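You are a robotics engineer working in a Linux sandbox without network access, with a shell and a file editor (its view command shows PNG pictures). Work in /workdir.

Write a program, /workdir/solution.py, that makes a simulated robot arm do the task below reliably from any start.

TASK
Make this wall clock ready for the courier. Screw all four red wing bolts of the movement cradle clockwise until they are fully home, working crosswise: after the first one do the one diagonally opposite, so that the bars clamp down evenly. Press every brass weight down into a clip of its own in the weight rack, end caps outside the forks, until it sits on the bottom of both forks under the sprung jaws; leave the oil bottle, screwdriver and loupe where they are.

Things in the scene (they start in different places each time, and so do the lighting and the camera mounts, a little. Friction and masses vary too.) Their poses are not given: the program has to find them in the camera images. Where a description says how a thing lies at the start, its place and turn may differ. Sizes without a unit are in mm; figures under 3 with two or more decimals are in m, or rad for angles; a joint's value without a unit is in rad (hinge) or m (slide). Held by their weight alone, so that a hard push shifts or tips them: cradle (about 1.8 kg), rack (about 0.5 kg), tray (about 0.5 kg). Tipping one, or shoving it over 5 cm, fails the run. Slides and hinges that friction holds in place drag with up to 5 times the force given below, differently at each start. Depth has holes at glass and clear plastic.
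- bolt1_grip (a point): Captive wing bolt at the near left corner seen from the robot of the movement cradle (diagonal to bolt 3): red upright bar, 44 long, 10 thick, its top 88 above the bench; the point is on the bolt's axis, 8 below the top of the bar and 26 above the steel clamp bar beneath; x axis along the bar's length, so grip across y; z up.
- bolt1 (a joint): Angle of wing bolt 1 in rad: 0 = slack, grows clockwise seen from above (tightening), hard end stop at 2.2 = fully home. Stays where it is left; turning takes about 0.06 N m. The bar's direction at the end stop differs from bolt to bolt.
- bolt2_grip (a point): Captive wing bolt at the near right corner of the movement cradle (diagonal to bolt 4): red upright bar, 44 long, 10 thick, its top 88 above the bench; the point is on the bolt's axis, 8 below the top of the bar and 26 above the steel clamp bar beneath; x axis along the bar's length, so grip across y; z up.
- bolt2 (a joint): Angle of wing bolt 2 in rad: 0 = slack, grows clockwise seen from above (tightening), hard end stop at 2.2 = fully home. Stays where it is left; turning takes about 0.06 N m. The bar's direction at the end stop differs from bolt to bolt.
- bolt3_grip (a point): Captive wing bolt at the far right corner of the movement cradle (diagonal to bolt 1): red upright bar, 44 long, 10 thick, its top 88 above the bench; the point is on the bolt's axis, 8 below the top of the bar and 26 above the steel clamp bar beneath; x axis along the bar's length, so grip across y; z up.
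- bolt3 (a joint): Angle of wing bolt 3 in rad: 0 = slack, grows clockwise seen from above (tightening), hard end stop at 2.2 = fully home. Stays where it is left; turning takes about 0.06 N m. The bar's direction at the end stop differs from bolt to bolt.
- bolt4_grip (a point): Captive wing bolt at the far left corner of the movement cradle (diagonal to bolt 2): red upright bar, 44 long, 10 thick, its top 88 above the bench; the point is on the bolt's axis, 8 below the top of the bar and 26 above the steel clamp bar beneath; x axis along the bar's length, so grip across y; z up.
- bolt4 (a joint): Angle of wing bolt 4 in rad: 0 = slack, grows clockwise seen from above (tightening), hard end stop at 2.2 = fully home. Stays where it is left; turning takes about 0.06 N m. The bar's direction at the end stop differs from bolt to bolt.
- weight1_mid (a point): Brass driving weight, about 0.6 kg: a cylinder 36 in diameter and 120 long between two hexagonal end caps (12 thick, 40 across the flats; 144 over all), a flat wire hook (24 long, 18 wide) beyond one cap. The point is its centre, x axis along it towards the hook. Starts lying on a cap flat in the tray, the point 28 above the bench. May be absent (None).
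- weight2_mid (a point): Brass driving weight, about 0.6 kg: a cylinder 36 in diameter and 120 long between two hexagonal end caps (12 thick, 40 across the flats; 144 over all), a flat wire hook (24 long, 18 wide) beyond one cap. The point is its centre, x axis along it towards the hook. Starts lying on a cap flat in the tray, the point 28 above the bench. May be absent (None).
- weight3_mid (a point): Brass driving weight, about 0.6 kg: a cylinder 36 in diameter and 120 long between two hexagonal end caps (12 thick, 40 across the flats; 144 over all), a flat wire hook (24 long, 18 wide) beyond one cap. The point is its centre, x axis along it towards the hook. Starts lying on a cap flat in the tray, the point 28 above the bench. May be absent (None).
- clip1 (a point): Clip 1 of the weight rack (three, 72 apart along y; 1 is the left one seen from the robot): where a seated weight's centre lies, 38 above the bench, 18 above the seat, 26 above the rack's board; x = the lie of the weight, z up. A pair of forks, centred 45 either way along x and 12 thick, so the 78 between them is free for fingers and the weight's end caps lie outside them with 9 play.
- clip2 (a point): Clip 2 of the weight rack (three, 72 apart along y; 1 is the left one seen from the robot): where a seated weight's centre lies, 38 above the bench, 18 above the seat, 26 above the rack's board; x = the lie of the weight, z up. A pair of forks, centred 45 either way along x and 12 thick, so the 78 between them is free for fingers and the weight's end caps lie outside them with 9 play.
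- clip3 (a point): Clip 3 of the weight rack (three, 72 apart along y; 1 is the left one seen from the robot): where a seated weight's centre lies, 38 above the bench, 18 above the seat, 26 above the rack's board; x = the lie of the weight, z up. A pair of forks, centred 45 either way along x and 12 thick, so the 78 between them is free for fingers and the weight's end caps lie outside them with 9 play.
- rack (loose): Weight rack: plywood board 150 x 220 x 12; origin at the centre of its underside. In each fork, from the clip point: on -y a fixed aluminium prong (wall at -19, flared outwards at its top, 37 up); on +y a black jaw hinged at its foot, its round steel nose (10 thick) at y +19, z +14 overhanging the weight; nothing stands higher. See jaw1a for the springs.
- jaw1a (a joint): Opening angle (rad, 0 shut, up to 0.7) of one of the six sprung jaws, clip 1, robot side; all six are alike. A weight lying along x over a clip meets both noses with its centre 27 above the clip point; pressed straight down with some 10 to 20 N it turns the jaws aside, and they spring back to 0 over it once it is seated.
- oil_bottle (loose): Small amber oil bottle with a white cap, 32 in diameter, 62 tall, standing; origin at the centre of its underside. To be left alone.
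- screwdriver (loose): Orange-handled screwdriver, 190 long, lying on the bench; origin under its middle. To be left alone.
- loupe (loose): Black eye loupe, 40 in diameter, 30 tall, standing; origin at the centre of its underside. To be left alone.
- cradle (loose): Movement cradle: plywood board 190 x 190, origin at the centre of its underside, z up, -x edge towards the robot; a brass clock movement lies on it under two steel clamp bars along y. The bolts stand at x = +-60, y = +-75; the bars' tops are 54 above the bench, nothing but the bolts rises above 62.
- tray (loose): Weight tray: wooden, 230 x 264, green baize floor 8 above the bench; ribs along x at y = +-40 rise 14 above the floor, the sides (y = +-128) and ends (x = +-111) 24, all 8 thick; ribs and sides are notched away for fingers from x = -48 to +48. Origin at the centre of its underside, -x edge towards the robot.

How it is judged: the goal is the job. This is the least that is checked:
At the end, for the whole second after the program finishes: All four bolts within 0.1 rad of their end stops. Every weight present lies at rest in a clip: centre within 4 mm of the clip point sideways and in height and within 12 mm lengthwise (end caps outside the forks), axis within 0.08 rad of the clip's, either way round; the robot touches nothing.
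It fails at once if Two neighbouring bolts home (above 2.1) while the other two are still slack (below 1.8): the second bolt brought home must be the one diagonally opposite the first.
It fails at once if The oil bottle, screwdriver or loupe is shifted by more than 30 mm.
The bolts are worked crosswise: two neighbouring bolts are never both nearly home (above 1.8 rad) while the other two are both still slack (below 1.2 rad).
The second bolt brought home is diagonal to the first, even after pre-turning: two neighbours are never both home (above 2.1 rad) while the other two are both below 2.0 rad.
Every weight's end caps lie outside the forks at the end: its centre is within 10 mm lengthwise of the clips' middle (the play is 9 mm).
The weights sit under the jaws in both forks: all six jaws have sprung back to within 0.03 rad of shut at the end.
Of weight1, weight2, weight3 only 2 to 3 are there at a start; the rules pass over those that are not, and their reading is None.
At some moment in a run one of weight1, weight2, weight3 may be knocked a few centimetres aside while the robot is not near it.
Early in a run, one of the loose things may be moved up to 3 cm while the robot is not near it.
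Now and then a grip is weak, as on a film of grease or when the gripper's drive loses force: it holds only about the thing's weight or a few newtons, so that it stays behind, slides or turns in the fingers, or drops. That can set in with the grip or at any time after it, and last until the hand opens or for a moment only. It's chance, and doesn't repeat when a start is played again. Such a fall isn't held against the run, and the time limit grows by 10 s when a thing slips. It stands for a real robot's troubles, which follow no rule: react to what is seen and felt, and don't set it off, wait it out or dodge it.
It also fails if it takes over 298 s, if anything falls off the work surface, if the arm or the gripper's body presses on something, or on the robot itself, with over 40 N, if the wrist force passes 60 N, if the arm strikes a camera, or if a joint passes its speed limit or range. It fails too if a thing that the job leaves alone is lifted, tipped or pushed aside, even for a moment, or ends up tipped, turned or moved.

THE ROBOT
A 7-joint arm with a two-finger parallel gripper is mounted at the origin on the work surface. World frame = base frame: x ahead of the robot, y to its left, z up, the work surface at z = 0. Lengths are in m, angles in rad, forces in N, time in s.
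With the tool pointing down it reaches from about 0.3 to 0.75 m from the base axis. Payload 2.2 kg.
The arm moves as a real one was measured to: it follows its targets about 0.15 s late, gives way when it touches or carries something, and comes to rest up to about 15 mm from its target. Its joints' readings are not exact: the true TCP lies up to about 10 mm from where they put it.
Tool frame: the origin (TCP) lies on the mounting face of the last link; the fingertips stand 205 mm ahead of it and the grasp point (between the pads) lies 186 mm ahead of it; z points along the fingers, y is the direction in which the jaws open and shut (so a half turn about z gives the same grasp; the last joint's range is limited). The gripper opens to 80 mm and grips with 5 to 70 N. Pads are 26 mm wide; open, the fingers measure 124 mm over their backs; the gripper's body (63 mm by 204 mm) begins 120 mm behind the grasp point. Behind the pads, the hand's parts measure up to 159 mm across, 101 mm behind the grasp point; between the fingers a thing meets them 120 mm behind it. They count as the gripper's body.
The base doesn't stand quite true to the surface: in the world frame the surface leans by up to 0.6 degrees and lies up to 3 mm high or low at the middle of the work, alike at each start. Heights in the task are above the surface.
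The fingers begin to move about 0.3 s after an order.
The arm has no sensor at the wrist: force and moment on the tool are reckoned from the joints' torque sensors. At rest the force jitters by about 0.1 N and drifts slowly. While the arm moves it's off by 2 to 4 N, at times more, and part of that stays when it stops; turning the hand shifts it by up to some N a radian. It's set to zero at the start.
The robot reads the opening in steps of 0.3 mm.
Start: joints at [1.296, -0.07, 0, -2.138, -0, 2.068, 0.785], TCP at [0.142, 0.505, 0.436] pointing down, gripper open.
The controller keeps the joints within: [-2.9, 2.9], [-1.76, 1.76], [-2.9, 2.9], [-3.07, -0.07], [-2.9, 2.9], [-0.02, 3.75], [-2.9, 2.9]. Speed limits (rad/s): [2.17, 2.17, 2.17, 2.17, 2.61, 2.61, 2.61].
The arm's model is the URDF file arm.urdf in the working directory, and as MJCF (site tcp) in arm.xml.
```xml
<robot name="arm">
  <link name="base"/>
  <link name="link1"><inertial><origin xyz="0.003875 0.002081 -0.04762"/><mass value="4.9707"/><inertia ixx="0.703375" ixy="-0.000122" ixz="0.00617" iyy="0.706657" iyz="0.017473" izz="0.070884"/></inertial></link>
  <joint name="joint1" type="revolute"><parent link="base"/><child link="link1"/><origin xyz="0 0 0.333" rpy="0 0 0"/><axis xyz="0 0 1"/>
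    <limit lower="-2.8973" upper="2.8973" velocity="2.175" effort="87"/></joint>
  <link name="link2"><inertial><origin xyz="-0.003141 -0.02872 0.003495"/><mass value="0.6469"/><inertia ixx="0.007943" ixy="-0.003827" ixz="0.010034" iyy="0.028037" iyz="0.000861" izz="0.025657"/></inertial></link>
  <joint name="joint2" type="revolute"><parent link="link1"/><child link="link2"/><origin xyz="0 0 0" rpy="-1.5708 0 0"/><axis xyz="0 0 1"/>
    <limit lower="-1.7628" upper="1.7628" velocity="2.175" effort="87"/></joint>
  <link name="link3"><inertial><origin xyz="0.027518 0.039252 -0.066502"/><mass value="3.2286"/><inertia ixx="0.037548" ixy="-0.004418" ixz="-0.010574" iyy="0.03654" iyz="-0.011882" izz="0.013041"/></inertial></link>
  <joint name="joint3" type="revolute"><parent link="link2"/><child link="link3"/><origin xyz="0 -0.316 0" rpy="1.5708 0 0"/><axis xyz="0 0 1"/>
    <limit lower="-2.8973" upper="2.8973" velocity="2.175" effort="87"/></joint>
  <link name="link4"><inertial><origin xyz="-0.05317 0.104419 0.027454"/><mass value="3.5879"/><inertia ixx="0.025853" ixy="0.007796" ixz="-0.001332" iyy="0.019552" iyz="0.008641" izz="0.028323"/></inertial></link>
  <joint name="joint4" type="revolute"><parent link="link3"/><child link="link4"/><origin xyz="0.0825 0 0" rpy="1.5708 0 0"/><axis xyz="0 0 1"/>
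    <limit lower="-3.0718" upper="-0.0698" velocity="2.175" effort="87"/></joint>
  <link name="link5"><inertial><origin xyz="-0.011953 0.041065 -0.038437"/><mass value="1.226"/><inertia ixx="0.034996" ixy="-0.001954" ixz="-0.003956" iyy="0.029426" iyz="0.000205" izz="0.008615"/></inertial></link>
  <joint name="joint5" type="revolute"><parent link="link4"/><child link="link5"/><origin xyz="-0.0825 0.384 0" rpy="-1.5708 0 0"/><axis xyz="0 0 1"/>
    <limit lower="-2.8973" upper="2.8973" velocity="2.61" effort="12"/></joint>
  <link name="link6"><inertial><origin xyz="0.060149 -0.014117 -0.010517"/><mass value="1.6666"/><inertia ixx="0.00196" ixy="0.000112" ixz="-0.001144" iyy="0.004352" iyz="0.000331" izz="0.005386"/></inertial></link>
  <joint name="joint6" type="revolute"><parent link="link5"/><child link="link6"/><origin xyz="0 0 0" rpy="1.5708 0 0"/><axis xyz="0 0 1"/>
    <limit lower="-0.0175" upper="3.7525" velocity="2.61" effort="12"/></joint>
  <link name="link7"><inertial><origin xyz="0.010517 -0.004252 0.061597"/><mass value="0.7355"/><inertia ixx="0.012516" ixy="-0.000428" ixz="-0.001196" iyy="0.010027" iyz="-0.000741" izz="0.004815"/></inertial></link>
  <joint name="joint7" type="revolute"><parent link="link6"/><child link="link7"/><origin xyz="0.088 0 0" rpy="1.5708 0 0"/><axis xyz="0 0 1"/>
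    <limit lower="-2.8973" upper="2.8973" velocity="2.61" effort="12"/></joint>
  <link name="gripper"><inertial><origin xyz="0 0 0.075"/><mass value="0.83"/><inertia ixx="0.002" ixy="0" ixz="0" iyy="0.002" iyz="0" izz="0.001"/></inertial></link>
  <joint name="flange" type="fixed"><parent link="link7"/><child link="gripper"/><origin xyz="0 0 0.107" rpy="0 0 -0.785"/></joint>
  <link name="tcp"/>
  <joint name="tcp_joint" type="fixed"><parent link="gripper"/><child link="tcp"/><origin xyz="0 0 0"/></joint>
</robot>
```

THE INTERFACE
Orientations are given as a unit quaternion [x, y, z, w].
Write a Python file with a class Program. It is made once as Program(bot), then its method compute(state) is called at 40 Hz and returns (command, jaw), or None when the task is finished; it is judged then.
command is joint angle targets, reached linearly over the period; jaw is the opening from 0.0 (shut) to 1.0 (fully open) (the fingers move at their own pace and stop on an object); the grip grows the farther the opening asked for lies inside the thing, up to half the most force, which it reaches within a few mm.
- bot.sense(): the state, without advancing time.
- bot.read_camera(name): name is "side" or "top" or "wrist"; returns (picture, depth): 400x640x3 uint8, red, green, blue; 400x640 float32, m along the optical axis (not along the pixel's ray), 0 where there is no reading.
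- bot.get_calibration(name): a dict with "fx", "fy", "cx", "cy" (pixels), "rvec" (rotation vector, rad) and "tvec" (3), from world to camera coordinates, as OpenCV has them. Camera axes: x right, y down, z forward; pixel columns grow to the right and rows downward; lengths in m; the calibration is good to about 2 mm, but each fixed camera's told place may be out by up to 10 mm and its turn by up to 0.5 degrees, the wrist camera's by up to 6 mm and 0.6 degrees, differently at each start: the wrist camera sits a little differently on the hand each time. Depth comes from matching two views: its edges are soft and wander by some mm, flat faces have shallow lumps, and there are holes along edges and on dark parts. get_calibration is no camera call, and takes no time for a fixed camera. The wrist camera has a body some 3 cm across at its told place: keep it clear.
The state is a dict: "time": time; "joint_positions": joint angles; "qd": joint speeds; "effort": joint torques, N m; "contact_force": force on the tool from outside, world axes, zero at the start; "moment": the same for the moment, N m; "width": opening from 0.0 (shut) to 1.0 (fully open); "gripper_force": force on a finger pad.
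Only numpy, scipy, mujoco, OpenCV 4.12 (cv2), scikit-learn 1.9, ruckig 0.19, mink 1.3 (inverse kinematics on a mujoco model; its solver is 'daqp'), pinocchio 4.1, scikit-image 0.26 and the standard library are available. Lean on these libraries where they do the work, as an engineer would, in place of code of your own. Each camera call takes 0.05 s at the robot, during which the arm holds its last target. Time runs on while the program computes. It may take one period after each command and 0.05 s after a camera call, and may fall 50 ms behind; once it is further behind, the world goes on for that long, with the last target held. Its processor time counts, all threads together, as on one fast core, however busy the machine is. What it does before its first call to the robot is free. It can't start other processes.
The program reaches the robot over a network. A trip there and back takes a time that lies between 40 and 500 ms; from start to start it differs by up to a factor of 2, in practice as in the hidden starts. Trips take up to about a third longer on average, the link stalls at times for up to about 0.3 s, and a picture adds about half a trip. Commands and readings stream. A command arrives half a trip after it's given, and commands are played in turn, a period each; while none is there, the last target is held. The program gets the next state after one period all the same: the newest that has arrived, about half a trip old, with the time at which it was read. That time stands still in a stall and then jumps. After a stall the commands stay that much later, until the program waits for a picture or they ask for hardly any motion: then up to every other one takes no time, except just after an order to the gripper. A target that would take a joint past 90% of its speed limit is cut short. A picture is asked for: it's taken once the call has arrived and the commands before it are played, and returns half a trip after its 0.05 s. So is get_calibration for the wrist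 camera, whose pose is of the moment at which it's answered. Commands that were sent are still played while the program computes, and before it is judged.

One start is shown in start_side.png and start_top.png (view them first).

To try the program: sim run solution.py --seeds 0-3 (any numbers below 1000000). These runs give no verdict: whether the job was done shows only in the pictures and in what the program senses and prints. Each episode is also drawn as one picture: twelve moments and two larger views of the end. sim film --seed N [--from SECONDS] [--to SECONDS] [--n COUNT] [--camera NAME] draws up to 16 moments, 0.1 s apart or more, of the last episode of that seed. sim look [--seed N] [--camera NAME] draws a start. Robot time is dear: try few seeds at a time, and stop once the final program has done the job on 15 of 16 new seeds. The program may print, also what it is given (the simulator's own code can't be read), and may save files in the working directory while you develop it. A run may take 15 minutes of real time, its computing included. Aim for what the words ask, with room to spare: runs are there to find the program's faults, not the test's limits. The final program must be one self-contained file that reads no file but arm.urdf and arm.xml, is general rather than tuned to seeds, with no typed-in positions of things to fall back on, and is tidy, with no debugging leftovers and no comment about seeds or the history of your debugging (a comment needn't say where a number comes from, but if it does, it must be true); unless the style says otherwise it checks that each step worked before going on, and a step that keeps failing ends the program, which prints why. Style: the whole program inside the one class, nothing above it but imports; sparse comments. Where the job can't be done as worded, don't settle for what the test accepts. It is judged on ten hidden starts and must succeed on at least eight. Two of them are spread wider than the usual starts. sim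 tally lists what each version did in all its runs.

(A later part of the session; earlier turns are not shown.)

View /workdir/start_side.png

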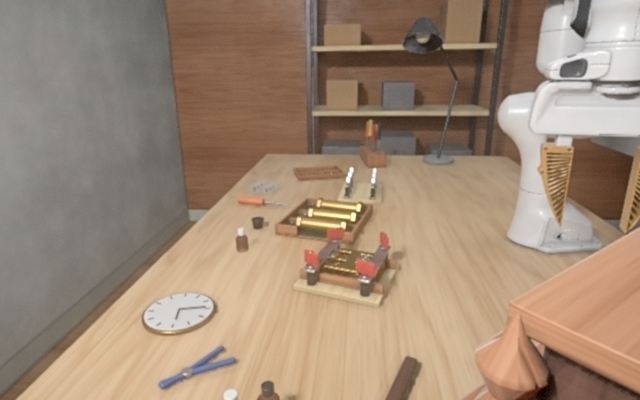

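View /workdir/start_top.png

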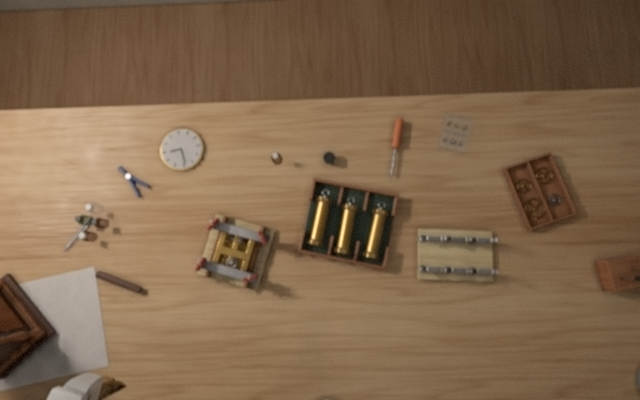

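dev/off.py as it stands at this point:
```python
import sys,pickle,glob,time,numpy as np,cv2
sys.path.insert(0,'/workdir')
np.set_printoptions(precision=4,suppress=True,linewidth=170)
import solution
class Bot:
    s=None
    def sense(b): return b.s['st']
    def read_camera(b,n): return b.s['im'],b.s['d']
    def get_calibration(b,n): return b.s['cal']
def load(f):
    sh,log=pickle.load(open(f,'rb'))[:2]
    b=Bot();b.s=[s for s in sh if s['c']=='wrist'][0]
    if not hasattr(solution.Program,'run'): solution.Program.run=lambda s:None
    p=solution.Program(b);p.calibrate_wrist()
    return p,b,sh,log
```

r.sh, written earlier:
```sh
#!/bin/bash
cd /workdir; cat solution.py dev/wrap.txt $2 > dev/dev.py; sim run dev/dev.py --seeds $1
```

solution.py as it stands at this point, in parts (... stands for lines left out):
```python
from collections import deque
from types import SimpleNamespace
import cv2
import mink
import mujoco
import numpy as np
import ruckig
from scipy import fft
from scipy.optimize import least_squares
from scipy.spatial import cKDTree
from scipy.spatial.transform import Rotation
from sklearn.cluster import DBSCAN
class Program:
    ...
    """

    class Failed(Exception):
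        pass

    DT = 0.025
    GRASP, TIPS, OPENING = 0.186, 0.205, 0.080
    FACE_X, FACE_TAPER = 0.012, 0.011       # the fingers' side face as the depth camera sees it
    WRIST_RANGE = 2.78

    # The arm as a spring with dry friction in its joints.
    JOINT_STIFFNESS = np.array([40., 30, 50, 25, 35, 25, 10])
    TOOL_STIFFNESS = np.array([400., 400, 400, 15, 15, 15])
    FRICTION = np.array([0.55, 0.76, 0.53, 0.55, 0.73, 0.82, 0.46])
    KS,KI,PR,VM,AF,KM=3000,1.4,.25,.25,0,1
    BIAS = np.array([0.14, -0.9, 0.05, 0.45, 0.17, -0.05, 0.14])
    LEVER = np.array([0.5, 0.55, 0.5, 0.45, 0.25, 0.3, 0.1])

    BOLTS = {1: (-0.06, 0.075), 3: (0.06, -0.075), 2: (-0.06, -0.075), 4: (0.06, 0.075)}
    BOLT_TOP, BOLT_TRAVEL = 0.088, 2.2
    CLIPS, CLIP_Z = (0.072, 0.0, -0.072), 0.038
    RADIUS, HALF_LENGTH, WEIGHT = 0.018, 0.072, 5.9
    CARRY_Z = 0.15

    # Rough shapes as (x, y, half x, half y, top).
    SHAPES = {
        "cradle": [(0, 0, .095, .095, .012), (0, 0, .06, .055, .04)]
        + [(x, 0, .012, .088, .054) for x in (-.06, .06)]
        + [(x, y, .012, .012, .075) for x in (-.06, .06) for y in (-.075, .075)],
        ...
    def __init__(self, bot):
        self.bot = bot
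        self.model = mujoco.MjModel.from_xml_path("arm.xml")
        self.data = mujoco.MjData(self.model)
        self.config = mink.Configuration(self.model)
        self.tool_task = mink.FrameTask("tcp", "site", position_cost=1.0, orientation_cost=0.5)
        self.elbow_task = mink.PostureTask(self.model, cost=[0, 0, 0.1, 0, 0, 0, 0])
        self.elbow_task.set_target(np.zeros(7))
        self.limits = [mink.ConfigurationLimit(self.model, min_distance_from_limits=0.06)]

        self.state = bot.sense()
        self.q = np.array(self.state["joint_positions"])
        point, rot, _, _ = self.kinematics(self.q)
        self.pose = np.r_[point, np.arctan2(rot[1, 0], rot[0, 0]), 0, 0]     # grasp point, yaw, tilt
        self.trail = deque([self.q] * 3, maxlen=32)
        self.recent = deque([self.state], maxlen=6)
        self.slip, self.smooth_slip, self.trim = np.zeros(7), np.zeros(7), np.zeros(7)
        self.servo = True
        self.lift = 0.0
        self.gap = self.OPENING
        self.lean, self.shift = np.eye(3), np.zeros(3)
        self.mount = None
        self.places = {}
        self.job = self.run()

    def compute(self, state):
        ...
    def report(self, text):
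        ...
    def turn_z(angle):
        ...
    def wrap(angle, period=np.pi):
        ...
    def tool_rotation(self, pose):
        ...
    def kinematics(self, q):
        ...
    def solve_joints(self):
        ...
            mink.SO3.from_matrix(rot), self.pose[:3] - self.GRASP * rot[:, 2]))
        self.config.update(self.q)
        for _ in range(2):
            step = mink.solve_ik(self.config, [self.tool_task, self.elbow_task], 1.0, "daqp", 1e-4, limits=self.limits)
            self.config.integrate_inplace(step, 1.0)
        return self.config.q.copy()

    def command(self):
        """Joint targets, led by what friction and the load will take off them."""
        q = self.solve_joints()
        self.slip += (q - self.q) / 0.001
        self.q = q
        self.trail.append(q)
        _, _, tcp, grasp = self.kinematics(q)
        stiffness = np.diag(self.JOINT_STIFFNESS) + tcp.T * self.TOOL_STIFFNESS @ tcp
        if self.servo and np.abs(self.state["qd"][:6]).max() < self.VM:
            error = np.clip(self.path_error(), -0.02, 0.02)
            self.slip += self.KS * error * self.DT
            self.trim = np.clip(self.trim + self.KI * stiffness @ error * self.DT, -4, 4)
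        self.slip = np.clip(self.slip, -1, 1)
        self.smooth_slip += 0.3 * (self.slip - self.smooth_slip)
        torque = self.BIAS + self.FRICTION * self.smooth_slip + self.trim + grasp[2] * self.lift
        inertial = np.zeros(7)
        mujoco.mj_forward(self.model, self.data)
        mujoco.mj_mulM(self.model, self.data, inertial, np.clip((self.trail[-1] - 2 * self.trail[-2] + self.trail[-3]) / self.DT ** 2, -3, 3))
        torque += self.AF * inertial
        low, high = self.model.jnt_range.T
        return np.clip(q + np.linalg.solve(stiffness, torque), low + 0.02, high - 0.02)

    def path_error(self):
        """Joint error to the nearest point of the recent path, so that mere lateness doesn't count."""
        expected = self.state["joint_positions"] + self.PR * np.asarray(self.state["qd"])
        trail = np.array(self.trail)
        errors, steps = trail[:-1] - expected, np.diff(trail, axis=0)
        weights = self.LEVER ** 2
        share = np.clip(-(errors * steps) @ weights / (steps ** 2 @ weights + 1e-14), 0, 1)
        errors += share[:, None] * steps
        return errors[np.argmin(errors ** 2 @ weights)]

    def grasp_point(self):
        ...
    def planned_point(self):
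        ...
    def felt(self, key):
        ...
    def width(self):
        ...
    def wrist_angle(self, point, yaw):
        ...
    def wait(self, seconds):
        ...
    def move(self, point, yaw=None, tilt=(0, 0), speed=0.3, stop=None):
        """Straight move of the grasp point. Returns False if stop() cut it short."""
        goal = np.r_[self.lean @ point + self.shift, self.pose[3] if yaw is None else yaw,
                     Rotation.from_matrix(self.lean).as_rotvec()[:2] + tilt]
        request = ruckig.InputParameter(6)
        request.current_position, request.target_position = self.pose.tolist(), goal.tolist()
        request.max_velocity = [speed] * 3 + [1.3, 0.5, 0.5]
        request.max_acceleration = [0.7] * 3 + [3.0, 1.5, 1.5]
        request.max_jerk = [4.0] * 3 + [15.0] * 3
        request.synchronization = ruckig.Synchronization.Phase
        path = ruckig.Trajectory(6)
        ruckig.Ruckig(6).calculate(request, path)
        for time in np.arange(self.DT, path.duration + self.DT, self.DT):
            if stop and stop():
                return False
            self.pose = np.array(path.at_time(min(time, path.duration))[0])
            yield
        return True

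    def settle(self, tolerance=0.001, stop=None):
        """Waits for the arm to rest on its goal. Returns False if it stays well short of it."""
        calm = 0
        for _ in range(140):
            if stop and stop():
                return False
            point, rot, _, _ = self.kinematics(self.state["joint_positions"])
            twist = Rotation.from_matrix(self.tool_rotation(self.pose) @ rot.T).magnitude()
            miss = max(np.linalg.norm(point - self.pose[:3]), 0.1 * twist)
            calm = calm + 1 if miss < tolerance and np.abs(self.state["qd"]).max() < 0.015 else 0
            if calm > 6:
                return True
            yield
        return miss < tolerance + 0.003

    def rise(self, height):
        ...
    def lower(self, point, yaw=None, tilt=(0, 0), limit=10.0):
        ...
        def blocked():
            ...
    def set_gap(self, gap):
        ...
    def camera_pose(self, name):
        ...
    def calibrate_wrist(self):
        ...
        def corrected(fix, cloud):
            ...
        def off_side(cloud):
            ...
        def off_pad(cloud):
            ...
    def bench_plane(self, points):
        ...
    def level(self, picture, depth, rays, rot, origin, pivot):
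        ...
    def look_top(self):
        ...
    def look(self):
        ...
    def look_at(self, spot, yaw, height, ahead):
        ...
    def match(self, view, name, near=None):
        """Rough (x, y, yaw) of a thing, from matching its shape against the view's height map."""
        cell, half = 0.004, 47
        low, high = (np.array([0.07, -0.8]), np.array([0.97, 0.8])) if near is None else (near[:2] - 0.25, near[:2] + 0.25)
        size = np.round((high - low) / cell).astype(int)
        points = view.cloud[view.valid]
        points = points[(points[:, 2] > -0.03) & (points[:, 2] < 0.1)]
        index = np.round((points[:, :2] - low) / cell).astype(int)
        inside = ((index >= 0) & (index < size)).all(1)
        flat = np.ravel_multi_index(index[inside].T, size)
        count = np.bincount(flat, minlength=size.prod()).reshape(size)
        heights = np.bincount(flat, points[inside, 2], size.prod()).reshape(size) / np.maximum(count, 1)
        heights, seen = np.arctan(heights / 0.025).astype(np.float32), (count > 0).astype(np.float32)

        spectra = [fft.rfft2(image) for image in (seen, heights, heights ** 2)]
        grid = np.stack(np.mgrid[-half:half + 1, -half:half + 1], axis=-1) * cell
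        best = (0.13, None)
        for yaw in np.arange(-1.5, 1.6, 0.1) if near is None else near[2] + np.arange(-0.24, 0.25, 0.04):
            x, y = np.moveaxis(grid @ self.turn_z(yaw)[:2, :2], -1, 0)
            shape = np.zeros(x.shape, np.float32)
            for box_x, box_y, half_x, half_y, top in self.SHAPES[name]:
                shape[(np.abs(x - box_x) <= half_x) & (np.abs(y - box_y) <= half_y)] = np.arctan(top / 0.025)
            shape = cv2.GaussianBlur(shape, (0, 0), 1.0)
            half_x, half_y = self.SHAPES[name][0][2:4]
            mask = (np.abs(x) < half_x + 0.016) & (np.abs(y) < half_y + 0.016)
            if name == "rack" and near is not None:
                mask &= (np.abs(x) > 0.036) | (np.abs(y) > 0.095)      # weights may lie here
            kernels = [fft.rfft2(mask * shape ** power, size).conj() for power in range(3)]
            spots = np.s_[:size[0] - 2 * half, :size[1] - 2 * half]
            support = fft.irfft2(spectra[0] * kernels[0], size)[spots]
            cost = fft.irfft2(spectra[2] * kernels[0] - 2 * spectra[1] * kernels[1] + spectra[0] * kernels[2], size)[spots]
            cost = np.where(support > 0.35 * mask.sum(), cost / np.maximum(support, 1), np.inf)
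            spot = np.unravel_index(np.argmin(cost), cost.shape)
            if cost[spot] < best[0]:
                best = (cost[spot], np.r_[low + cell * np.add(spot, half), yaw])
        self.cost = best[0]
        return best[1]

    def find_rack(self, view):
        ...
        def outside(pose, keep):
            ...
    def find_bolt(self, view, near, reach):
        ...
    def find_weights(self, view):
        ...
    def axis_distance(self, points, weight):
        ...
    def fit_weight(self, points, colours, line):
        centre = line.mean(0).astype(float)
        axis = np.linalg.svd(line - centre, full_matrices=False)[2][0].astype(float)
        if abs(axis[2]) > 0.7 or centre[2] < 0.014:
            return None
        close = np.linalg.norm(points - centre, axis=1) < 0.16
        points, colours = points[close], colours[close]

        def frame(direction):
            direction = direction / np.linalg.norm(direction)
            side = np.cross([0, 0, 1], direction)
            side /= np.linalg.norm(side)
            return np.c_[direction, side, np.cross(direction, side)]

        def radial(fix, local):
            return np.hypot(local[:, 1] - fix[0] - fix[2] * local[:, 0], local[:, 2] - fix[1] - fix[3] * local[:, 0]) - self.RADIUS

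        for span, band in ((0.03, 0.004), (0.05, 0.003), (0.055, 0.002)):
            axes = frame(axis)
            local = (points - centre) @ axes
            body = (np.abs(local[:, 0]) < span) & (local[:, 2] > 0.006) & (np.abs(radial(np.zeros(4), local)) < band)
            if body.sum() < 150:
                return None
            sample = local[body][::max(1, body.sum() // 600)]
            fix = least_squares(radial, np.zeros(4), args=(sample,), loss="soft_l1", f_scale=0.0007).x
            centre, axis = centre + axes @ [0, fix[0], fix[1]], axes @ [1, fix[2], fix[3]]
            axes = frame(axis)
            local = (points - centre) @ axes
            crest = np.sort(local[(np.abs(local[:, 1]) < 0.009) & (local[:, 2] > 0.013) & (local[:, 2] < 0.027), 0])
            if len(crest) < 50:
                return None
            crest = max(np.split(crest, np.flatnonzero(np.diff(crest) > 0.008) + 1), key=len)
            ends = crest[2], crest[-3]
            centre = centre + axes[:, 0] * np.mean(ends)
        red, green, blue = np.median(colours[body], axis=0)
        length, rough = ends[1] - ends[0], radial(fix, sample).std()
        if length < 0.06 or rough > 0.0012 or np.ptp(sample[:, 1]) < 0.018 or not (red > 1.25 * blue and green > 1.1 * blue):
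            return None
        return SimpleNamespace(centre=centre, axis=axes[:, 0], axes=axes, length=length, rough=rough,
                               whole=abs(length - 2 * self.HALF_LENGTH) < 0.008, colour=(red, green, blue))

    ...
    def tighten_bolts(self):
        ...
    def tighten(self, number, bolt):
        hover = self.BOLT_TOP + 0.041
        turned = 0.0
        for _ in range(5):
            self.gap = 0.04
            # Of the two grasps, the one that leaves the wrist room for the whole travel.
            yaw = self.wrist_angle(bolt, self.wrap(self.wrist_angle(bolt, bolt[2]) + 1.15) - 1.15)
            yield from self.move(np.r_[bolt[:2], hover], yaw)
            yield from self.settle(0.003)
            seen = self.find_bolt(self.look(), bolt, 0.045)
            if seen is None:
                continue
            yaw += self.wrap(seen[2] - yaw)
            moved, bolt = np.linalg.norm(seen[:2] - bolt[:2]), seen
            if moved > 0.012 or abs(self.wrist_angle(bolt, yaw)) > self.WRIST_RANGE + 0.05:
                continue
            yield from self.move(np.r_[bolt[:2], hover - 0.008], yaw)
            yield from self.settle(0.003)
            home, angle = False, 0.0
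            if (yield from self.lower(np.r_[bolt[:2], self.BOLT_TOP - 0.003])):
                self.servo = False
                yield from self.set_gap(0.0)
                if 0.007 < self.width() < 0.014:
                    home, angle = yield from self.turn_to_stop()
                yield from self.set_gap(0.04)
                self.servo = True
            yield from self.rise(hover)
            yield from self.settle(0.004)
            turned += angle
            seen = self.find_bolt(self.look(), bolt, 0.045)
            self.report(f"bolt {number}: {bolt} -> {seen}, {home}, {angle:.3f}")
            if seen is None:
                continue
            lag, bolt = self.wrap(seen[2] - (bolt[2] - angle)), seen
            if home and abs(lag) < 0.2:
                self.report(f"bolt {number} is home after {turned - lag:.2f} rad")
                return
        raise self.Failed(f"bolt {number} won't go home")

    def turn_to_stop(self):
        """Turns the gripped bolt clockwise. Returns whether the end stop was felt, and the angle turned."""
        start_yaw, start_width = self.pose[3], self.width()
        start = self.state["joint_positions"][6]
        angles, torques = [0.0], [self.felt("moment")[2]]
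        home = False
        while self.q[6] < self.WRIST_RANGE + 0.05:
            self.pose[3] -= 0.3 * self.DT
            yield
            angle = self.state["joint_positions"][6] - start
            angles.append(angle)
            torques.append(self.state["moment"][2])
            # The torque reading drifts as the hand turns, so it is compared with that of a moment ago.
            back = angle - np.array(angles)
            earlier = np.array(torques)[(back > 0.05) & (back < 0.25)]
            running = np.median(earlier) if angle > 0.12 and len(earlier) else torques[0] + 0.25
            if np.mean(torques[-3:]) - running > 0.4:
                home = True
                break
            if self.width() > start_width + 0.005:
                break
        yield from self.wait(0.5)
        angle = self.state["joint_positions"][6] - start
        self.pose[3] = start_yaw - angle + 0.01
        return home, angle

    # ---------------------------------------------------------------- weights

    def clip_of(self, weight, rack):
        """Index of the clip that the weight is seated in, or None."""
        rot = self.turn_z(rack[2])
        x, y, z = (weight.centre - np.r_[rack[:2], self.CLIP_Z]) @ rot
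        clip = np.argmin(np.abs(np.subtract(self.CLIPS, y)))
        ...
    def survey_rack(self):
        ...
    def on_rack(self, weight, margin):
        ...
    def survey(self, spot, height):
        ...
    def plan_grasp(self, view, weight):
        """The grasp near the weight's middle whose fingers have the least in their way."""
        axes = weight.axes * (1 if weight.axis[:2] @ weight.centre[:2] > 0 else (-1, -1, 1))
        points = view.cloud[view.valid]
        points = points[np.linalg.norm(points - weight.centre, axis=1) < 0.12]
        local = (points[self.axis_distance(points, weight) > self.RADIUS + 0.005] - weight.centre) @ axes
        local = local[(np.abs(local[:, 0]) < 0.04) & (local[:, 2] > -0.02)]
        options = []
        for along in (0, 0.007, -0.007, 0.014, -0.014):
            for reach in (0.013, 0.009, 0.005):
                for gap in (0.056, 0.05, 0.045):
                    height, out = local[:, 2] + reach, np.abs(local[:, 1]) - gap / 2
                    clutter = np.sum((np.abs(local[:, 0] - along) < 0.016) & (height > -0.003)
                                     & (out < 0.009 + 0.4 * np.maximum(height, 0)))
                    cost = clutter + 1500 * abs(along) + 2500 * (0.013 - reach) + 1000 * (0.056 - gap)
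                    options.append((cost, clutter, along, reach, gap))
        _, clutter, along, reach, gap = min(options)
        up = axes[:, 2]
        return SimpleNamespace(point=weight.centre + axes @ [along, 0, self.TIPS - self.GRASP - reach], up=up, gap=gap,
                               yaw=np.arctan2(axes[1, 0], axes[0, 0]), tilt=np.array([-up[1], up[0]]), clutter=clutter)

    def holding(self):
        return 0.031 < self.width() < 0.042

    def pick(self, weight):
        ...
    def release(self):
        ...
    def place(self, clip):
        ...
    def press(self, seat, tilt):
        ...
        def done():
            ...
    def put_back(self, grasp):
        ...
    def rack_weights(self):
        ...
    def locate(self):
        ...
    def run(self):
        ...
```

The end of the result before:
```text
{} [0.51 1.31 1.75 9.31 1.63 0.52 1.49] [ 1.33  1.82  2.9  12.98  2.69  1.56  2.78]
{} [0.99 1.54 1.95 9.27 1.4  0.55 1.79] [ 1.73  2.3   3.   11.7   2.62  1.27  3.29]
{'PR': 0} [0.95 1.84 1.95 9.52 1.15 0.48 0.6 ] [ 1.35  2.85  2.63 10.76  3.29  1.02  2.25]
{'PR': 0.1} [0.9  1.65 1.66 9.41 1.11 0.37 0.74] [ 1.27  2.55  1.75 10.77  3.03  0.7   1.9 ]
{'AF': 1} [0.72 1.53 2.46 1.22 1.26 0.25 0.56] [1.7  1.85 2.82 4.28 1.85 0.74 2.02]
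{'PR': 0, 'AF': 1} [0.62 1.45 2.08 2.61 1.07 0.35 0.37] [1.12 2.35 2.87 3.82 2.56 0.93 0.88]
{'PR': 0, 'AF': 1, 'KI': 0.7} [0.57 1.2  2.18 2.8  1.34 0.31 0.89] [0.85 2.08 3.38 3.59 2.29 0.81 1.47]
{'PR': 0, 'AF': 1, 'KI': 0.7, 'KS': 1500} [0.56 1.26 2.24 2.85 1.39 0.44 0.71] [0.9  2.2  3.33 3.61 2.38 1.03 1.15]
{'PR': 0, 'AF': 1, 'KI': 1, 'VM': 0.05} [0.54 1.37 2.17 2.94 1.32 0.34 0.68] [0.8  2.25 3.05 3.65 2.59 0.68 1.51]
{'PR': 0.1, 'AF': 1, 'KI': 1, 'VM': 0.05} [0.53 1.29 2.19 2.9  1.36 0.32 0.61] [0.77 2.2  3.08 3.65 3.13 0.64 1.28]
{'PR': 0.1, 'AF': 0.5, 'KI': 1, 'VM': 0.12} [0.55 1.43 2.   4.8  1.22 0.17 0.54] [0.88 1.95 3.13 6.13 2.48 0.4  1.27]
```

```bash
cd /workdir; python - <<'E'
s=open('solution.py').read()
def R(a,b):
    global s
    assert s.count(a)==1,(a,s.count(a)); s=s.replace(a,b)
R("\n    KS,KI,PR,VM,AF,KM=3000,1.4,.25,.25,0,1","")
a=s.index("    def command(self)");b=s.index("    def path_error")
s=s[:a]+'''    def command(self):
        """Joint targets, led by what friction, inertia and the load will take off them."""
        q = self.solve_joints()
        self.slip += (q - self.q) / 0.001
        self.q = q
        self.trail.append(q)
        _, _, tcp, grasp = self.kinematics(q)
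        stiffness = np.diag(self.JOINT_STIFFNESS) + tcp.T * self.TOOL_STIFFNESS @ tcp
        if self.servo and self.fresh() and np.abs(self.state["qd"][:6]).max() < 0.12:
            error = np.clip(self.path_error(), -0.02, 0.02)
            self.slip += 3000 * error * self.DT
            self.trim = np.clip(self.trim + 1.2 * stiffness @ error * self.DT, -4, 4)
        self.slip = np.clip(self.slip, -1, 1)
        self.smooth_slip += 0.3 * (self.slip - self.smooth_slip)
        acceleration = np.clip((q - 2 * self.trail[-2] + self.trail[-3]) / self.DT ** 2, -3, 3)
        inertial = np.zeros(7)
        mujoco.mj_forward(self.model, self.data)
        mujoco.mj_mulM(self.model, self.data, inertial, acceleration)
        torque = self.BIAS + self.FRICTION * self.smooth_slip + self.trim + inertial + grasp[2] * self.lift
        low, high = self.model.jnt_range.T
        return np.clip(q + np.linalg.solve(stiffness, torque), low + 0.02, high - 0.02)

    def fresh(self):
        return self.recent[-1]["time"] > self.recent[-2]["time"]

'''+s[b:]
R("self.PR *","0.1 *")
R("deque([self.state], maxlen=6)","deque([self.state] * 2, maxlen=6)")
R("calm = calm + 1 if","calm = calm + self.fresh() if")
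R("if calm > 6:","if calm > 5:")
a=s.index('        """Straight move');b=s.index("    def settle")
s=s[:a]+'''        """Moves the grasp point, in an arc about the base. Returns False if stop() cut it short."""
        goal = np.r_[self.lean @ point + self.shift, self.pose[3] if yaw is None else yaw,
                     Rotation.from_matrix(self.lean).as_rotvec()[:2] + tilt]
        request = ruckig.InputParameter(6)
        request.current_position, request.target_position = (
            [np.hypot(x, y), 0.5 * np.arctan2(y, x), *rest] for x, y, *rest in (self.pose, goal))
        request.max_velocity = [speed] * 3 + [1.3, 0.5, 0.5]
        request.max_acceleration = [0.6] * 3 + [3.0, 1.5, 1.5]
        request.max_jerk = [3.0] * 3 + [15.0] * 3
        request.synchronization = ruckig.Synchronization.Phase
        path = ruckig.Trajectory(6)
        ruckig.Ruckig(6).calculate(request, path)
        for time in np.arange(self.DT, path.duration + self.DT, self.DT):
            if stop and stop():
                return False
            radius, arc, *rest = path.at_time(min(time, path.duration))[0]
            self.pose = np.r_[radius * np.cos(2 * arc), radius * np.sin(2 * arc), rest]
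            yield
        return True

'''+s[b:]
R("""                mask &= (np.abs(x) > 0.036) | (np.abs(y) > 0.095)      # weights may lie here
""","""                mask &= np.abs(y[..., None] - self.CLIPS).min(-1) > 0.026      # weights may lie in the clips
""")
R("CARRY_Z = 0.15","CARRY_Z = 0.135")
R("whole=abs(length - 2 * self.HALF_LENGTH) < 0.008","whole=-0.007 < length - 2 * self.HALF_LENGTH < 0.012")
R("""        local = (points[self.axis_distance(points, weight) > self.RADIUS + 0.005] - weight.centre) @ axes
        local = local[(np.abs(local[:, 0]) < 0.04) & (local[:, 2] > -0.02)]""","""        local = (points - weight.centre) @ axes
        local = local[(np.abs(local[:, 0]) < 0.04) & (np.abs(local[:, 1]) > self.RADIUS + 0.006) & (local[:, 2] > -0.02)]""")
R("0.031 < self.width() < 0.042","0.028 < self.width() < 0.042")
R("FACE_X, FACE_TAPER = 0.012,","FACE_X, FACE_TAPER = 0.0115,")
a=s.index("    def turn_to_stop");b=s.index("    # ---------------------------------------------------------------- weights")
s=s[:a]+'''    def turn_to_stop(self, turned):
        """Turns the gripped bolt clockwise. Returns whether the end stop was felt, and the angle turned.

        The cradle spins on the bench at little more torque than a stiff bolt takes, so the stop has to
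        be felt early: the bar prises the pads apart there, and the torque steps up.
        """
        start_yaw, start_joint = self.pose[3], self.state["joint_positions"][6]
        angles, torques = [0.0], [self.felt("moment")[2]]
        squeeze = self.state["gripper_force"]
        speed, home = 0.0, False
        while self.q[6] < self.WRIST_RANGE + 0.05 and angles[-1] < self.BOLT_TRAVEL + 0.15 and not home:
            brisk = 0.15 < start_yaw - self.pose[3] < 1.3 - turned
            speed += np.clip((0.45 if brisk else 0.2) - speed, -0.03, 0.03)
            self.pose[3] -= speed * self.DT
            yield
            angles.append(self.state["joint_positions"][6] - start_joint)
            torques.append(self.state["moment"][2])
            pad = self.state["gripper_force"]
            if pad < 0.8 * self.GRIP or self.width() > 0.013:
                self.report("the grip on the bolt is weak")
                break
            squeeze = min(squeeze, pad)
            # The torque reading drifts as the hand turns, so it is compared with that of a moment ago.
            back = angles[-1] - np.array(angles)
            earlier = np.array(torques)[(back > 0.04) & (back < 0.2)]
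            running = np.median(earlier) if len(earlier) else torques[0]
            step = np.mean(torques[-3:]) - running
            home = (pad - squeeze > 0.35 and step > 0.1) or (angles[-1] > 0.25 and step > 0.35)
        yield from self.wait(0.45)
        self.report(f"   step {self.felt('moment')[2] - running:.2f} pad {self.state['gripper_force'] - squeeze:.2f}")
        home = home and self.felt("moment")[2] - running > 0.15 and self.state["gripper_force"] > 0.8 * self.GRIP
        angle = self.state["joint_positions"][6] - start_joint
        self.pose[3] = start_yaw - angle
        return home, angle

'''+s[b:]
R("yield from self.turn_to_stop()","yield from self.turn_to_stop(turned)")
R("    WRIST_RANGE = 2.78","    GRIP = 35.0\n    WRIST_RANGE = 2.78")
R("yaw += self.wrap(seen[2] - yaw)","yaw += self.wrap(seen[2] - yaw) + 0.03      # a shade behind, so that closing can't load the stop")
R("if 0.007 < self.width() < 0.014","if 0.005 < self.width() < 0.013")
R("""            turned += angle
""","")
R("""            lag, bolt = self.wrap(seen[2] - (bolt[2] - angle)), seen
            if home and abs(lag) < 0.2:
                self.report(f"bolt {number} is home after {turned - lag:.2f} rad")""","""            lag, bolt = self.wrap(seen[2] - (yaw - angle)), seen
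            turned += angle - lag
            if home and abs(lag) < 0.2:
                self.report(f"bolt {number} is home after {turned:.2f} rad {lag:.3f}")""")
open('solution.py','w').write(s)
E
python dev/toy3.py '[{}]'
cat > dev/t2.py <<'E'
from off import *
for f in sys.argv[1:]:
    p,b,sh,log=load(f);print(f,p.mount[1])
    for i,s in enumerate(sh):
        if s['c']!='wrist' or not s['places']: continue
        b.s=s;p.places=dict(s['places']);v=p.look()
        if np.linalg.norm(v.hand[:2]-p.places['rack'][:2])>.15: continue
        r=p.find_rack(v);print(i,'%.1f'%s['st']['time'],'rack',r,np.array(p.cost))
        if r is None: continue
        L=(v.cloud[v.valid]-np.r_[r[:2],0])@p.turn_z(r[2]);L=L[(L[:,2]>.070)&(L[:,2]<.08)&(abs(L[:,0])<.06)&(abs(L[:,1])<.12)]
        print('   prongs',[(np.median(L[k][:,:2]-(x,y),0)*1000).round(1).tolist() for x in (-.045,.045) for y in p.CLIPS if (k:=(abs(L[:,0]-x)<.015)&(abs(L[:,1]-y+.025)<.015)).sum()>5])
E
python dev/t2.py data/r_*
```

```text
{} [0.5  1.09 2.16 2.66 1.15 0.26 0.52] [0.75 1.9  2.93 3.86 2.34 0.69 1.  ]
data/r_1799219185878.pk [ 0.0809  0.0144 -0.1664]
15 83.2 rack [ 0.4509  0.38   -0.0402] [  0.0493 573.       0.0005   0.0007]
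   prongs [[-0.3, -27.0], [-0.1, -26.5], [-0.1, -27.0], [-1.1, -26.2], [0.3, -26.7], [-0.1, -26.0]]
18 97.1 rack [ 0.4506  0.3805 -0.0355] [  0.0621 494.       0.0001   0.0008]
   prongs [[0.3, -26.2], [-0.2, -25.5], [2.2, -26.0], [0.1, -25.8], [0.1, -26.4]]
19 107.4 rack [ 0.451   0.381  -0.0374] [  0.051  458.       0.0003   0.0008]
   prongs [[0.5, -27.9], [0.7, -26.3], [-1.0, -26.9], [-0.6, -27.4], [-0.7, -26.3], [0.5, -27.0]]
22 121.3 rack [ 0.4515  0.3806 -0.0372] [  0.0715 392.       0.0002   0.0007]
   prongs [[2.3, -27.6], [1.3, -26.8], [-0.9, -27.0], [0.3, -27.3], [0.9, -27.3], [-0.1, -27.0]]
23 131.0 rack [ 0.452   0.3807 -0.0412] [  0.0503 342.       0.0003   0.0008]
   prongs [[0.4, -27.9], [-0.0, -26.0], [-0.6, -26.2], [-1.2, -27.0], [-1.2, -26.0], [-0.3, -26.6]]
24 133.1 rack [ 0.4509  0.3807 -0.036 ] [  0.0492 316.       0.0002   0.0007]
   prongs [[0.0, -26.8], [0.4, -25.7], [-0.1, -26.5], [-0.6, -27.0], [-0.9, -27.1], [1.1, -26.8]]
25 134.3 rack [ 0.4518  0.3802 -0.0362] [  0.0421 277.       0.0004   0.0008]
   prongs [[-0.6, -26.5], [-0.8, -26.3], [-1.5, -26.7], [-0.8, -27.8], [-0.9, -27.6], [-0.8, -27.9]]
```

```bash
cd /workdir; time dev/r.sh 2-5 | sed 's/np.float[0-9]*//g; s/np.int64//g' | cut -c 1-190
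```

```text
seed 2: ran (173.62 s, 2.14 s of it while the program computed)
  peaks (forces smoothed over 0.04 s; joint_speed as a share of its limit): {'wrist_N': 23.35, 'joint_speed': 0.57}
  printed:
     17.4 s     step 0.42 pad 0.67
     19.9 s  bolt 1: [ 0.4751  0.4041 -0.4102] -> [ 0.4801  0.4074 -2.067 ], True, 1.726
     19.9 s  bolt 1 is home after 1.69 rad 0.039
     34.4 s     step 0.52 pad 1.09
     36.8 s  bolt 3: [0.5739 0.2373 0.2276] -> [ 0.5742  0.2383 -1.4305], True, 1.719
     36.8 s  bolt 3 is home after 1.69 rad 0.031
     51.9 s     step 0.30 pad 0.34
     54.5 s  bolt 2: [ 0.4553  0.2638 -1.0359] -> [ 0.458   0.2648 -2.958 ], True, 2.017
     54.5 s  bolt 2 is home after 1.95 rad 0.065
     69.6 s     step 0.14 pad 0.64
     72.1 s  bolt 4: [ 0.607   0.3809 -0.8965] -> [ 0.6122  0.3772 -2.7218], False, 1.879
     81.2 s     step 0.86 pad 0.69
     83.7 s  bolt 4: [0.608  0.376  0.4335] -> [0.6092 0.3745 0.3682], True, 0.091
     83.7 s  bolt 4 is home after 1.95 rad -0.004
     88.2 s    rack [ 0.5343 -0.4143 -0.1435] ((0.045493092), (522), (-0.00026451195088126114), (0.0007295588352557401)) clip None [-206.9134  360.256   -10.0843] [ 0.9852  0.1654 -0.0459] 0
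     93.8 s    weight [ 0.4216 -0.0211  0.0278] [0.9993 0.0387 0.0014] 0.1485 grasp [-0.    -0.     0.006] 0.05 0
    103.6 s    held [ 1.6134 -0.0614  5.9335] [ 1.     -0.0007 -0.0021] 0.1482 rack [ 0.5351 -0.414  -0.1434] ((0.057645895), (527), (-0.00029433939824387225), (0.0006166325159245034))
    110.4 s    pressed [ 0.0103  1.1148 -0.6903] 14.2 lead -0.0215
    115.1 s    rack [ 0.535  -0.4154 -0.1481] ((0.046330687), (444), (-0.00013101400898690613), (0.0007407328148173048)) clip 0 [-0.4174 70.5193 -0.289 ] [1.    0.004 0.001] 0.1448
    115.1 s  1 of 3 weights seated
    120.2 s    weight [0.4463 0.0406 0.0276] [ 1.      0.007  -0.0004] 0.1453 grasp [0.    0.    0.006] 0.056 0
    130.8 s    held [-0.8231  0.044   8.9345] [ 1.      0.0008 -0.0016] 0.1490 rack [ 0.5348 -0.4143 -0.1418] ((0.0655518), (405), (-0.0002450312338746719), (0.0006619959375204696))
    138.1 s    pressed [ 0.3343  0.7436 -0.9795] 14.4 lead -0.0254
    143.2 s    rack [ 0.5346 -0.4151 -0.1447] ((0.04466099), (348), (-0.00013757384142281808), (0.0006730587214710483)) clip 0 [ 0.2535 70.692  -0.2697] [ 1.     -0.0037  0.0012] 0.1440
    143.2 s    rack [ 0.5346 -0.4151 -0.1447] ((0.04466099), (348), (-0.00013757384142281808), (0.0006730587214710483)) clip 1 [ 0.5356 -0.7842 -0.4645] [ 1.     -0.0028  0.0022] 0.1436
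    143.2 s  2 of 3 weights seated
    148.4 s    weight [0.4438 0.1248 0.0278] [ 0.9969  0.0788 -0.0032] 0.1456 grasp [0.    0.    0.006] 0.056 0
    159.5 s    held [-0.2527  0.0782  8.944 ] [ 1.      0.0003 -0.0055] 0.1493 rack [ 0.5345 -0.4142 -0.136 ] ((0.06210872), (247), (-3.842355493604169e-06), (0.0006015662216389596))
    166.7 s    pressed [-0.8494  0.3884 -1.1849] 14.4 lead -0.0226
    171.8 s    rack [ 0.5341 -0.4149 -0.1399] ((0.050893303), (246), (-0.00013261628054432018), (0.0006755917196703876)) clip 2 [ -0.3991 -73.0496  -0.1582] [ 1.     -0.0032  0.0021] 0.1469
    171.8 s    rack [ 0.5341 -0.4149 -0.1399] ((0.050893303), (246), (-0.00013261628054432018), (0.0006755917196703876)) clip 1 [ 0.9837 -1.1348 -0.4524] [ 1.     -0.0044  0.0022] 0.1446
    171.8 s    rack [ 0.5341 -0.4149 -0.1399] ((0.050893303), (246), (-0.00013261628054432018), (0.0006755917196703876)) clip 0 [ 1.4355 70.6434 -0.2154] [ 1.     -0.0021  0.0006] 0.1434
    171.8 s  3 of 3 weights seated
    171.8 s  done
    data/r_1799220138746.pk
seed 3: ran (170.4 s, 1.92 s of it while the program computed)
  peaks (forces smoothed over 0.04 s; joint_speed as a share of its limit): {'wrist_N': 22.84, 'joint_speed': 0.51}
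  printed:
     19.7 s     step 0.54 pad 1.06
     22.4 s  bolt 1: [ 0.3885 -0.2118 -0.3039] -> [ 0.3932 -0.2107 -2.0638], True, 1.820
     22.4 s  bolt 1 is home after 1.79 rad 0.030
     34.6 s     step 0.43 pad 1.10
     37.1 s  bolt 3: [ 0.4906 -0.3786 -2.8452] -> [ 0.4875 -0.3818  1.7773], True, 1.747
     37.1 s  bolt 3 is home after 1.69 rad 0.056
     53.9 s     step 0.53 pad 1.16
     56.5 s  bolt 2: [ 0.3675 -0.36   -0.804 ] -> [ 0.3708 -0.3618 -2.8643], True, 2.158
     56.5 s  bolt 2 is home after 2.09 rad 0.068
     69.8 s     step 0.45 pad 0.85
     72.1 s  bolt 4: [ 0.5109 -0.2295 -0.8284] -> [ 0.516  -0.2334 -2.611 ], True, 1.868
     72.1 s  bolt 4 is home after 1.81 rad 0.056
     75.8 s    rack [ 0.563   0.3528 -0.1083] ((0.04961923), (570), (0.0008297769437909437), (0.0008260346555449937)) clip None [ -11.5203 -281.6301   -9.7513] [ 0.9697 -0.2445  0.0011] 0.14
     80.4 s    weight [0.5201 0.073  0.0282] [ 0.9378 -0.3472 -0.001 ] 0.1461 grasp [ 0.    -0.     0.006] 0.056 0
     90.3 s    held [-2.2365  0.2876  8.6531] [ 1.     -0.0044  0.0021] 0.1489 rack [ 0.5629  0.3528 -0.1113] ((0.06547765), (517), (0.0006864993976668285), (0.0006365411255776604))
     97.5 s    pressed [-0.1049  0.6416 -0.5613] 14.2 lead -0.0226
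    102.5 s    rack [ 0.5634  0.3528 -0.1122] ((0.05084635), (427), (0.0005890978800780154), (0.0008334368368899974)) clip 0 [ 1.3786 71.569   0.1267] [ 1.     -0.0079 -0.0022] 0.1464
    102.5 s  1 of 3 weights seated
    107.0 s    weight [ 0.4929 -0.0068  0.0284] [ 0.9288 -0.3706  0.0007] 0.1472 grasp [-0.     0.     0.006] 0.056 0
    115.1 s  that weight isn't seated; trying again
    119.2 s    weight [ 0.495  -0.0091  0.0284] [ 0.926  -0.3775  0.0006] 0.1463 grasp [-0.     0.     0.006] 0.056 0
    129.3 s    held [0.2727 0.2688 9.6113] [ 1.     -0.0036  0.0005] 0.1493 rack [ 0.5629  0.3533 -0.1092] ((0.08346237), (415), (0.0007098783304415268), (0.000545387975287706))
    136.4 s    pressed [ 0.5112 -0.2633 -0.7446] 14.5 lead -0.0215
    140.8 s    rack [ 0.5656  0.3531 -0.1125] ((0.05415056), (344), (0.0007755741930306954), (0.0008226585150419619)) clip 0 [ 1.8263 71.3813  0.1651] [ 1.      0.0005 -0.0017] 0.1453
    140.8 s    rack [ 0.5656  0.3531 -0.1125] ((0.05415056), (344), (0.0007755741930306954), (0.0008226585150419619)) clip 1 [ 2.0638 -0.8352  0.2935] [ 1.      0.0026 -0.0003] 0.1437
    140.8 s  2 of 3 weights seated
    146.2 s    weight [ 0.4564 -0.0632  0.0282] [ 0.948  -0.3184 -0.0018] 0.1479 grasp [ 0.    -0.     0.006] 0.056 0
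    156.6 s    held [-1.0635  0.3445  7.0442] [ 1.      0.0009 -0.0016] 0.1492 rack [ 0.5631  0.3536 -0.1121] ((0.071644604), (313), (0.0009100997081489079), (0.0005592390336250834))
    163.7 s    pressed [ 0.1472 -0.6818 -0.9445] 14.4 lead -0.0237
    168.6 s    rack [ 0.5633  0.3529 -0.1122] ((0.055785075), (236), (0.0010352789638672865), (0.0008583909799458027)) clip 1 [ 2.3498 -0.6023  0.4258] [ 1.      0.0002 -0.0009] 0.1460
    168.6 s    rack [ 0.5633  0.3529 -0.1122] ((0.055785075), (236), (0.0010352789638672865), (0.0008583909799458027)) clip 0 [ 2.8408 71.4472  0.2675] [ 1.     -0.0001 -0.0023] 0.1457
    168.6 s    rack [ 0.5633  0.3529 -0.1122] ((0.055785075), (236), (0.0010352789638672865), (0.0008583909799458027)) clip 2 [  3.1024 -73.1679   0.2527] [ 1.     -0.0037  0.0014] 0.1458
    168.6 s  3 of 3 weights seated
    168.6 s  done
    data/r_1799220169187.pk
seed 4: ran (126.98 s, 1.68 s of it while the program computed)
  peaks (forces smoothed over 0.04 s; joint_speed as a share of its limit): {'wrist_N': 22.68, 'joint_speed': 0.57}
  printed:
     18.0 s     step 0.49 pad 0.69
     20.4 s  bolt 1: [ 0.4622  0.4639 -0.3353] -> [ 0.468   0.4667 -2.2404], True, 1.984
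     20.4 s  bolt 1 is home after 1.94 rad 0.049
     28.1 s     step 0.57 pad 0.51
     30.4 s  bolt 3: [0.5273 0.2812 0.2006] -> [0.5274 0.2809 0.1555], True, 0.080
     30.4 s  bolt 3 is home after 0.08 rad 0.005
     45.3 s     step 0.31 pad 0.72
     47.6 s  bolt 2: [ 0.4152  0.3244 -0.9876] -> [ 0.4151  0.3253 -3.1274], True, 2.190
     47.6 s  bolt 2 is home after 2.17 rad 0.020
     61.8 s     step 0.32 pad 0.76
     64.3 s  bolt 4: [ 0.5818  0.419  -1.1488] -> [ 0.5868  0.4146 -2.8704], True, 1.790
     64.3 s  bolt 4 is home after 1.75 rad 0.039
     67.8 s    rack [ 0.6417 -0.3115 -0.1084] ((0.042377055), (540), (0.0006004702675858961), (0.0007037894476072475)) clip None [-166.6359  274.6805   -9.9028] [ 0.9827 -0.1853  0.0001] 0.1
     67.8 s    rack [ 0.6417 -0.3115 -0.1084] ((0.042377055), (540), (0.0006004702675858961), (0.0007037894476072475)) clip None [-162.2562  351.8845   -9.862 ] [ 0.9902 -0.1393  0.0004] 0.1
     73.6 s    weight [ 0.5078 -0.0175  0.0283] [ 0.9597 -0.281  -0.0008] 0.1454 grasp [ 0.    -0.     0.006] 0.056 0
     83.3 s    held [-0.5549 -0.0976  5.9701] [ 1.     -0.0001 -0.0043] 0.1489 rack [ 0.642  -0.3116 -0.1054] ((0.06138436), (549), (0.00041133229455086887), (0.0006397441610251573))
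     89.9 s    pressed [0.2601 1.7444 0.1598] 14.1 lead -0.0193
     94.6 s    rack [ 0.642  -0.3118 -0.106 ] ((0.046285294), (431), (0.0005188214267990802), (0.0007456550000475301)) clip 0 [ 1.4746 70.8428  0.2275] [ 1.      0.002  -0.0001] 0.1439
     94.6 s  1 of 2 weights seated
     99.8 s    weight [0.5288 0.0564 0.0281] [ 0.9665 -0.2568  0.0008] 0.1460 grasp [-0.     0.     0.006] 0.056 0
    109.8 s    held [-0.9794 -0.123   6.1189] [ 1.     -0.0036 -0.0033] 0.1500 rack [ 0.6419 -0.3113 -0.1072] ((0.0750775), (414), (0.0004050545536979811), (0.0006250942382510852))
    117.0 s    pressed [-0.378   1.0733 -0.2967] 14.2 lead -0.0232
    121.8 s    rack [ 0.6422 -0.3112 -0.103 ] ((0.04183778), (345), (0.0007608186898901412), (0.0007203075202453235)) clip 1 [ 1.3594 -0.6066  0.0484] [ 1.     -0.007   0.0008] 0.1462
    121.8 s    rack [ 0.6422 -0.3112 -0.103 ] ((0.04183778), (345), (0.0007608186898901412), (0.0007203075202453235)) clip 0 [ 0.6512 70.8723  0.2392] [1.     0.005  0.0015] 0.1445
    121.8 s  2 of 2 weights seated
    124.9 s  done
    data/r_1799219978036.pk
seed 5: ran (157.93 s, 2.25 s of it while the program computed)
  peaks (forces smoothed over 0.04 s; joint_speed as a share of its limit): {'wrist_N': 23.95, 'joint_speed': 0.53}
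  printed:
     19.9 s     step 0.37 pad 0.70
     22.4 s  bolt 1: [ 0.4628 -0.2819  3.053 ] -> [ 0.4623 -0.2817  0.9013], True, 2.214
     22.4 s  bolt 1 is home after 2.18 rad 0.032
     37.9 s     step 0.41 pad 0.95
     40.3 s  bolt 3: [ 0.5319 -0.4611 -2.7964] -> [ 0.5282 -0.4653  1.5496], True, 2.011
     40.3 s  bolt 3 is home after 1.97 rad 0.044
     54.4 s     step 0.36 pad 0.24
     57.0 s  bolt 2: [ 0.4165 -0.4191 -1.365 ] -> [ 0.4182 -0.4208 -3.0903], True, 1.808
     57.0 s  bolt 2 is home after 1.76 rad 0.053
     71.0 s     step 0.16 pad 1.10
     73.4 s  bolt 4: [ 0.5828 -0.3221 -1.1079] -> [ 0.5874 -0.3275 -2.8551], True, 1.816
     73.4 s  bolt 4 is home after 1.78 rad 0.038
     77.3 s    rack [ 0.5335  0.3963 -0.1457] ((0.045809433), (574), (0.00042296309303147136), (0.0007403283318573609)) clip None [  -2.5168 -242.2268   -9.6231] [0.9736 0.2281 0.0016] 0.146
     81.7 s    weight [0.4964 0.155  0.0281] [ 0.997  0.077 -0.001] 0.1459 grasp [0.    0.    0.006] 0.056 0
     91.3 s    held [-0.912   0.076   8.7798] [ 1.     -0.0059 -0.0005] 0.1470 rack [ 0.5331  0.3964 -0.1453] ((0.074225575), (335), (0.000225711609338226), (0.0007659643541373575))
     98.5 s    pressed [-0.1335  0.2201 -0.7925] 14.5 lead -0.0254
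    103.7 s    rack [ 0.5339  0.3965 -0.1451] ((0.054957516), (433), (0.0004410386493501554), (0.0007996393152430165)) clip 0 [ 2.6677 71.1916 -0.1125] [ 1.     -0.0013  0.0021] 0.1467
    103.7 s  1 of 3 weights seated
    108.0 s    weight [0.4888 0.0679 0.0282] [0.9954 0.0956 0.0006] 0.1466 grasp [-0.    -0.     0.006] 0.056 0
    117.8 s    held [0.0936 0.0355 8.4339] [ 1.     -0.0045  0.001 ] 0.1470 rack [ 0.5331  0.3967 -0.147 ] ((0.07198441), (431), (0.0006222053461937482), (0.000602532098575974))
    124.5 s    pressed [-0.0383 -0.0905 -0.686 ] 14.2 lead -0.0193
    128.9 s    rack [ 0.5347  0.3968 -0.1442] ((0.051943026), (335), (0.00043471114857723207), (0.0007069060753802738)) clip 1 [ 2.9154 -0.1995  0.1549] [ 1.     -0.0038  0.0038] 0.1454
    128.9 s    rack [ 0.5347  0.3968 -0.1442] ((0.051943026), (335), (0.00043471114857723207), (0.0007069060753802738)) clip 0 [ 3.1251 71.494   0.0567] [ 1.     -0.0081  0.0033] 0.1450
    128.9 s  2 of 3 weights seated
    134.0 s    weight [ 0.517  -0.036   0.0281] [0.9957 0.0928 0.0004] 0.1449 grasp [-0.    -0.     0.006] 0.056 0
    144.2 s    held [-1.4296 -0.0468  7.3681] [ 1.     -0.0011  0.0007] 0.1460 rack [ 0.5331  0.3966 -0.1477] ((0.078138076), (311), (0.0008287806072322122), (0.0006888783930081675))
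    151.2 s    pressed [ 0.8306 -0.014  -1.0619] 14.1 lead -0.0215
    155.8 s    rack [ 0.5332  0.3961 -0.1444] ((0.053769354), (252), (0.00039487613465402014), (0.00073666785192167)) clip 1 [ 3.3955 -0.2665  0.1252] [ 1.     -0.0073  0.0028] 0.1454
    155.8 s    rack [ 0.5332  0.3961 -0.1444] ((0.053769354), (252), (0.00039487613465402014), (0.00073666785192167)) clip 0 [ 3.4499 71.4383 -0.0275] [ 1.     -0.009   0.0025] 0.1453
    155.8 s    rack [ 0.5332  0.3961 -0.1444] ((0.053769354), (252), (0.00039487613465402014), (0.00073666785192167)) clip 2 [  3.2915 -72.3619   0.1848] [ 1.     -0.0041  0.0019] 0.1465
    155.8 s  3 of 3 weights seated
    155.8 s  done
    data/r_1799220104720.pk
seed 2 drawn, picture: /workdir/pics/film_8_2.png
seed 3 drawn, picture: /workdir/pics/film_8_3.png
seed 4 drawn, picture: /workdir/pics/film_8_4.png
seed 5 drawn, picture: /workdir/pics/film_8_5.png
4 run

real	9m19.131s
user	0m0.080s
sys	0m0.028s
```

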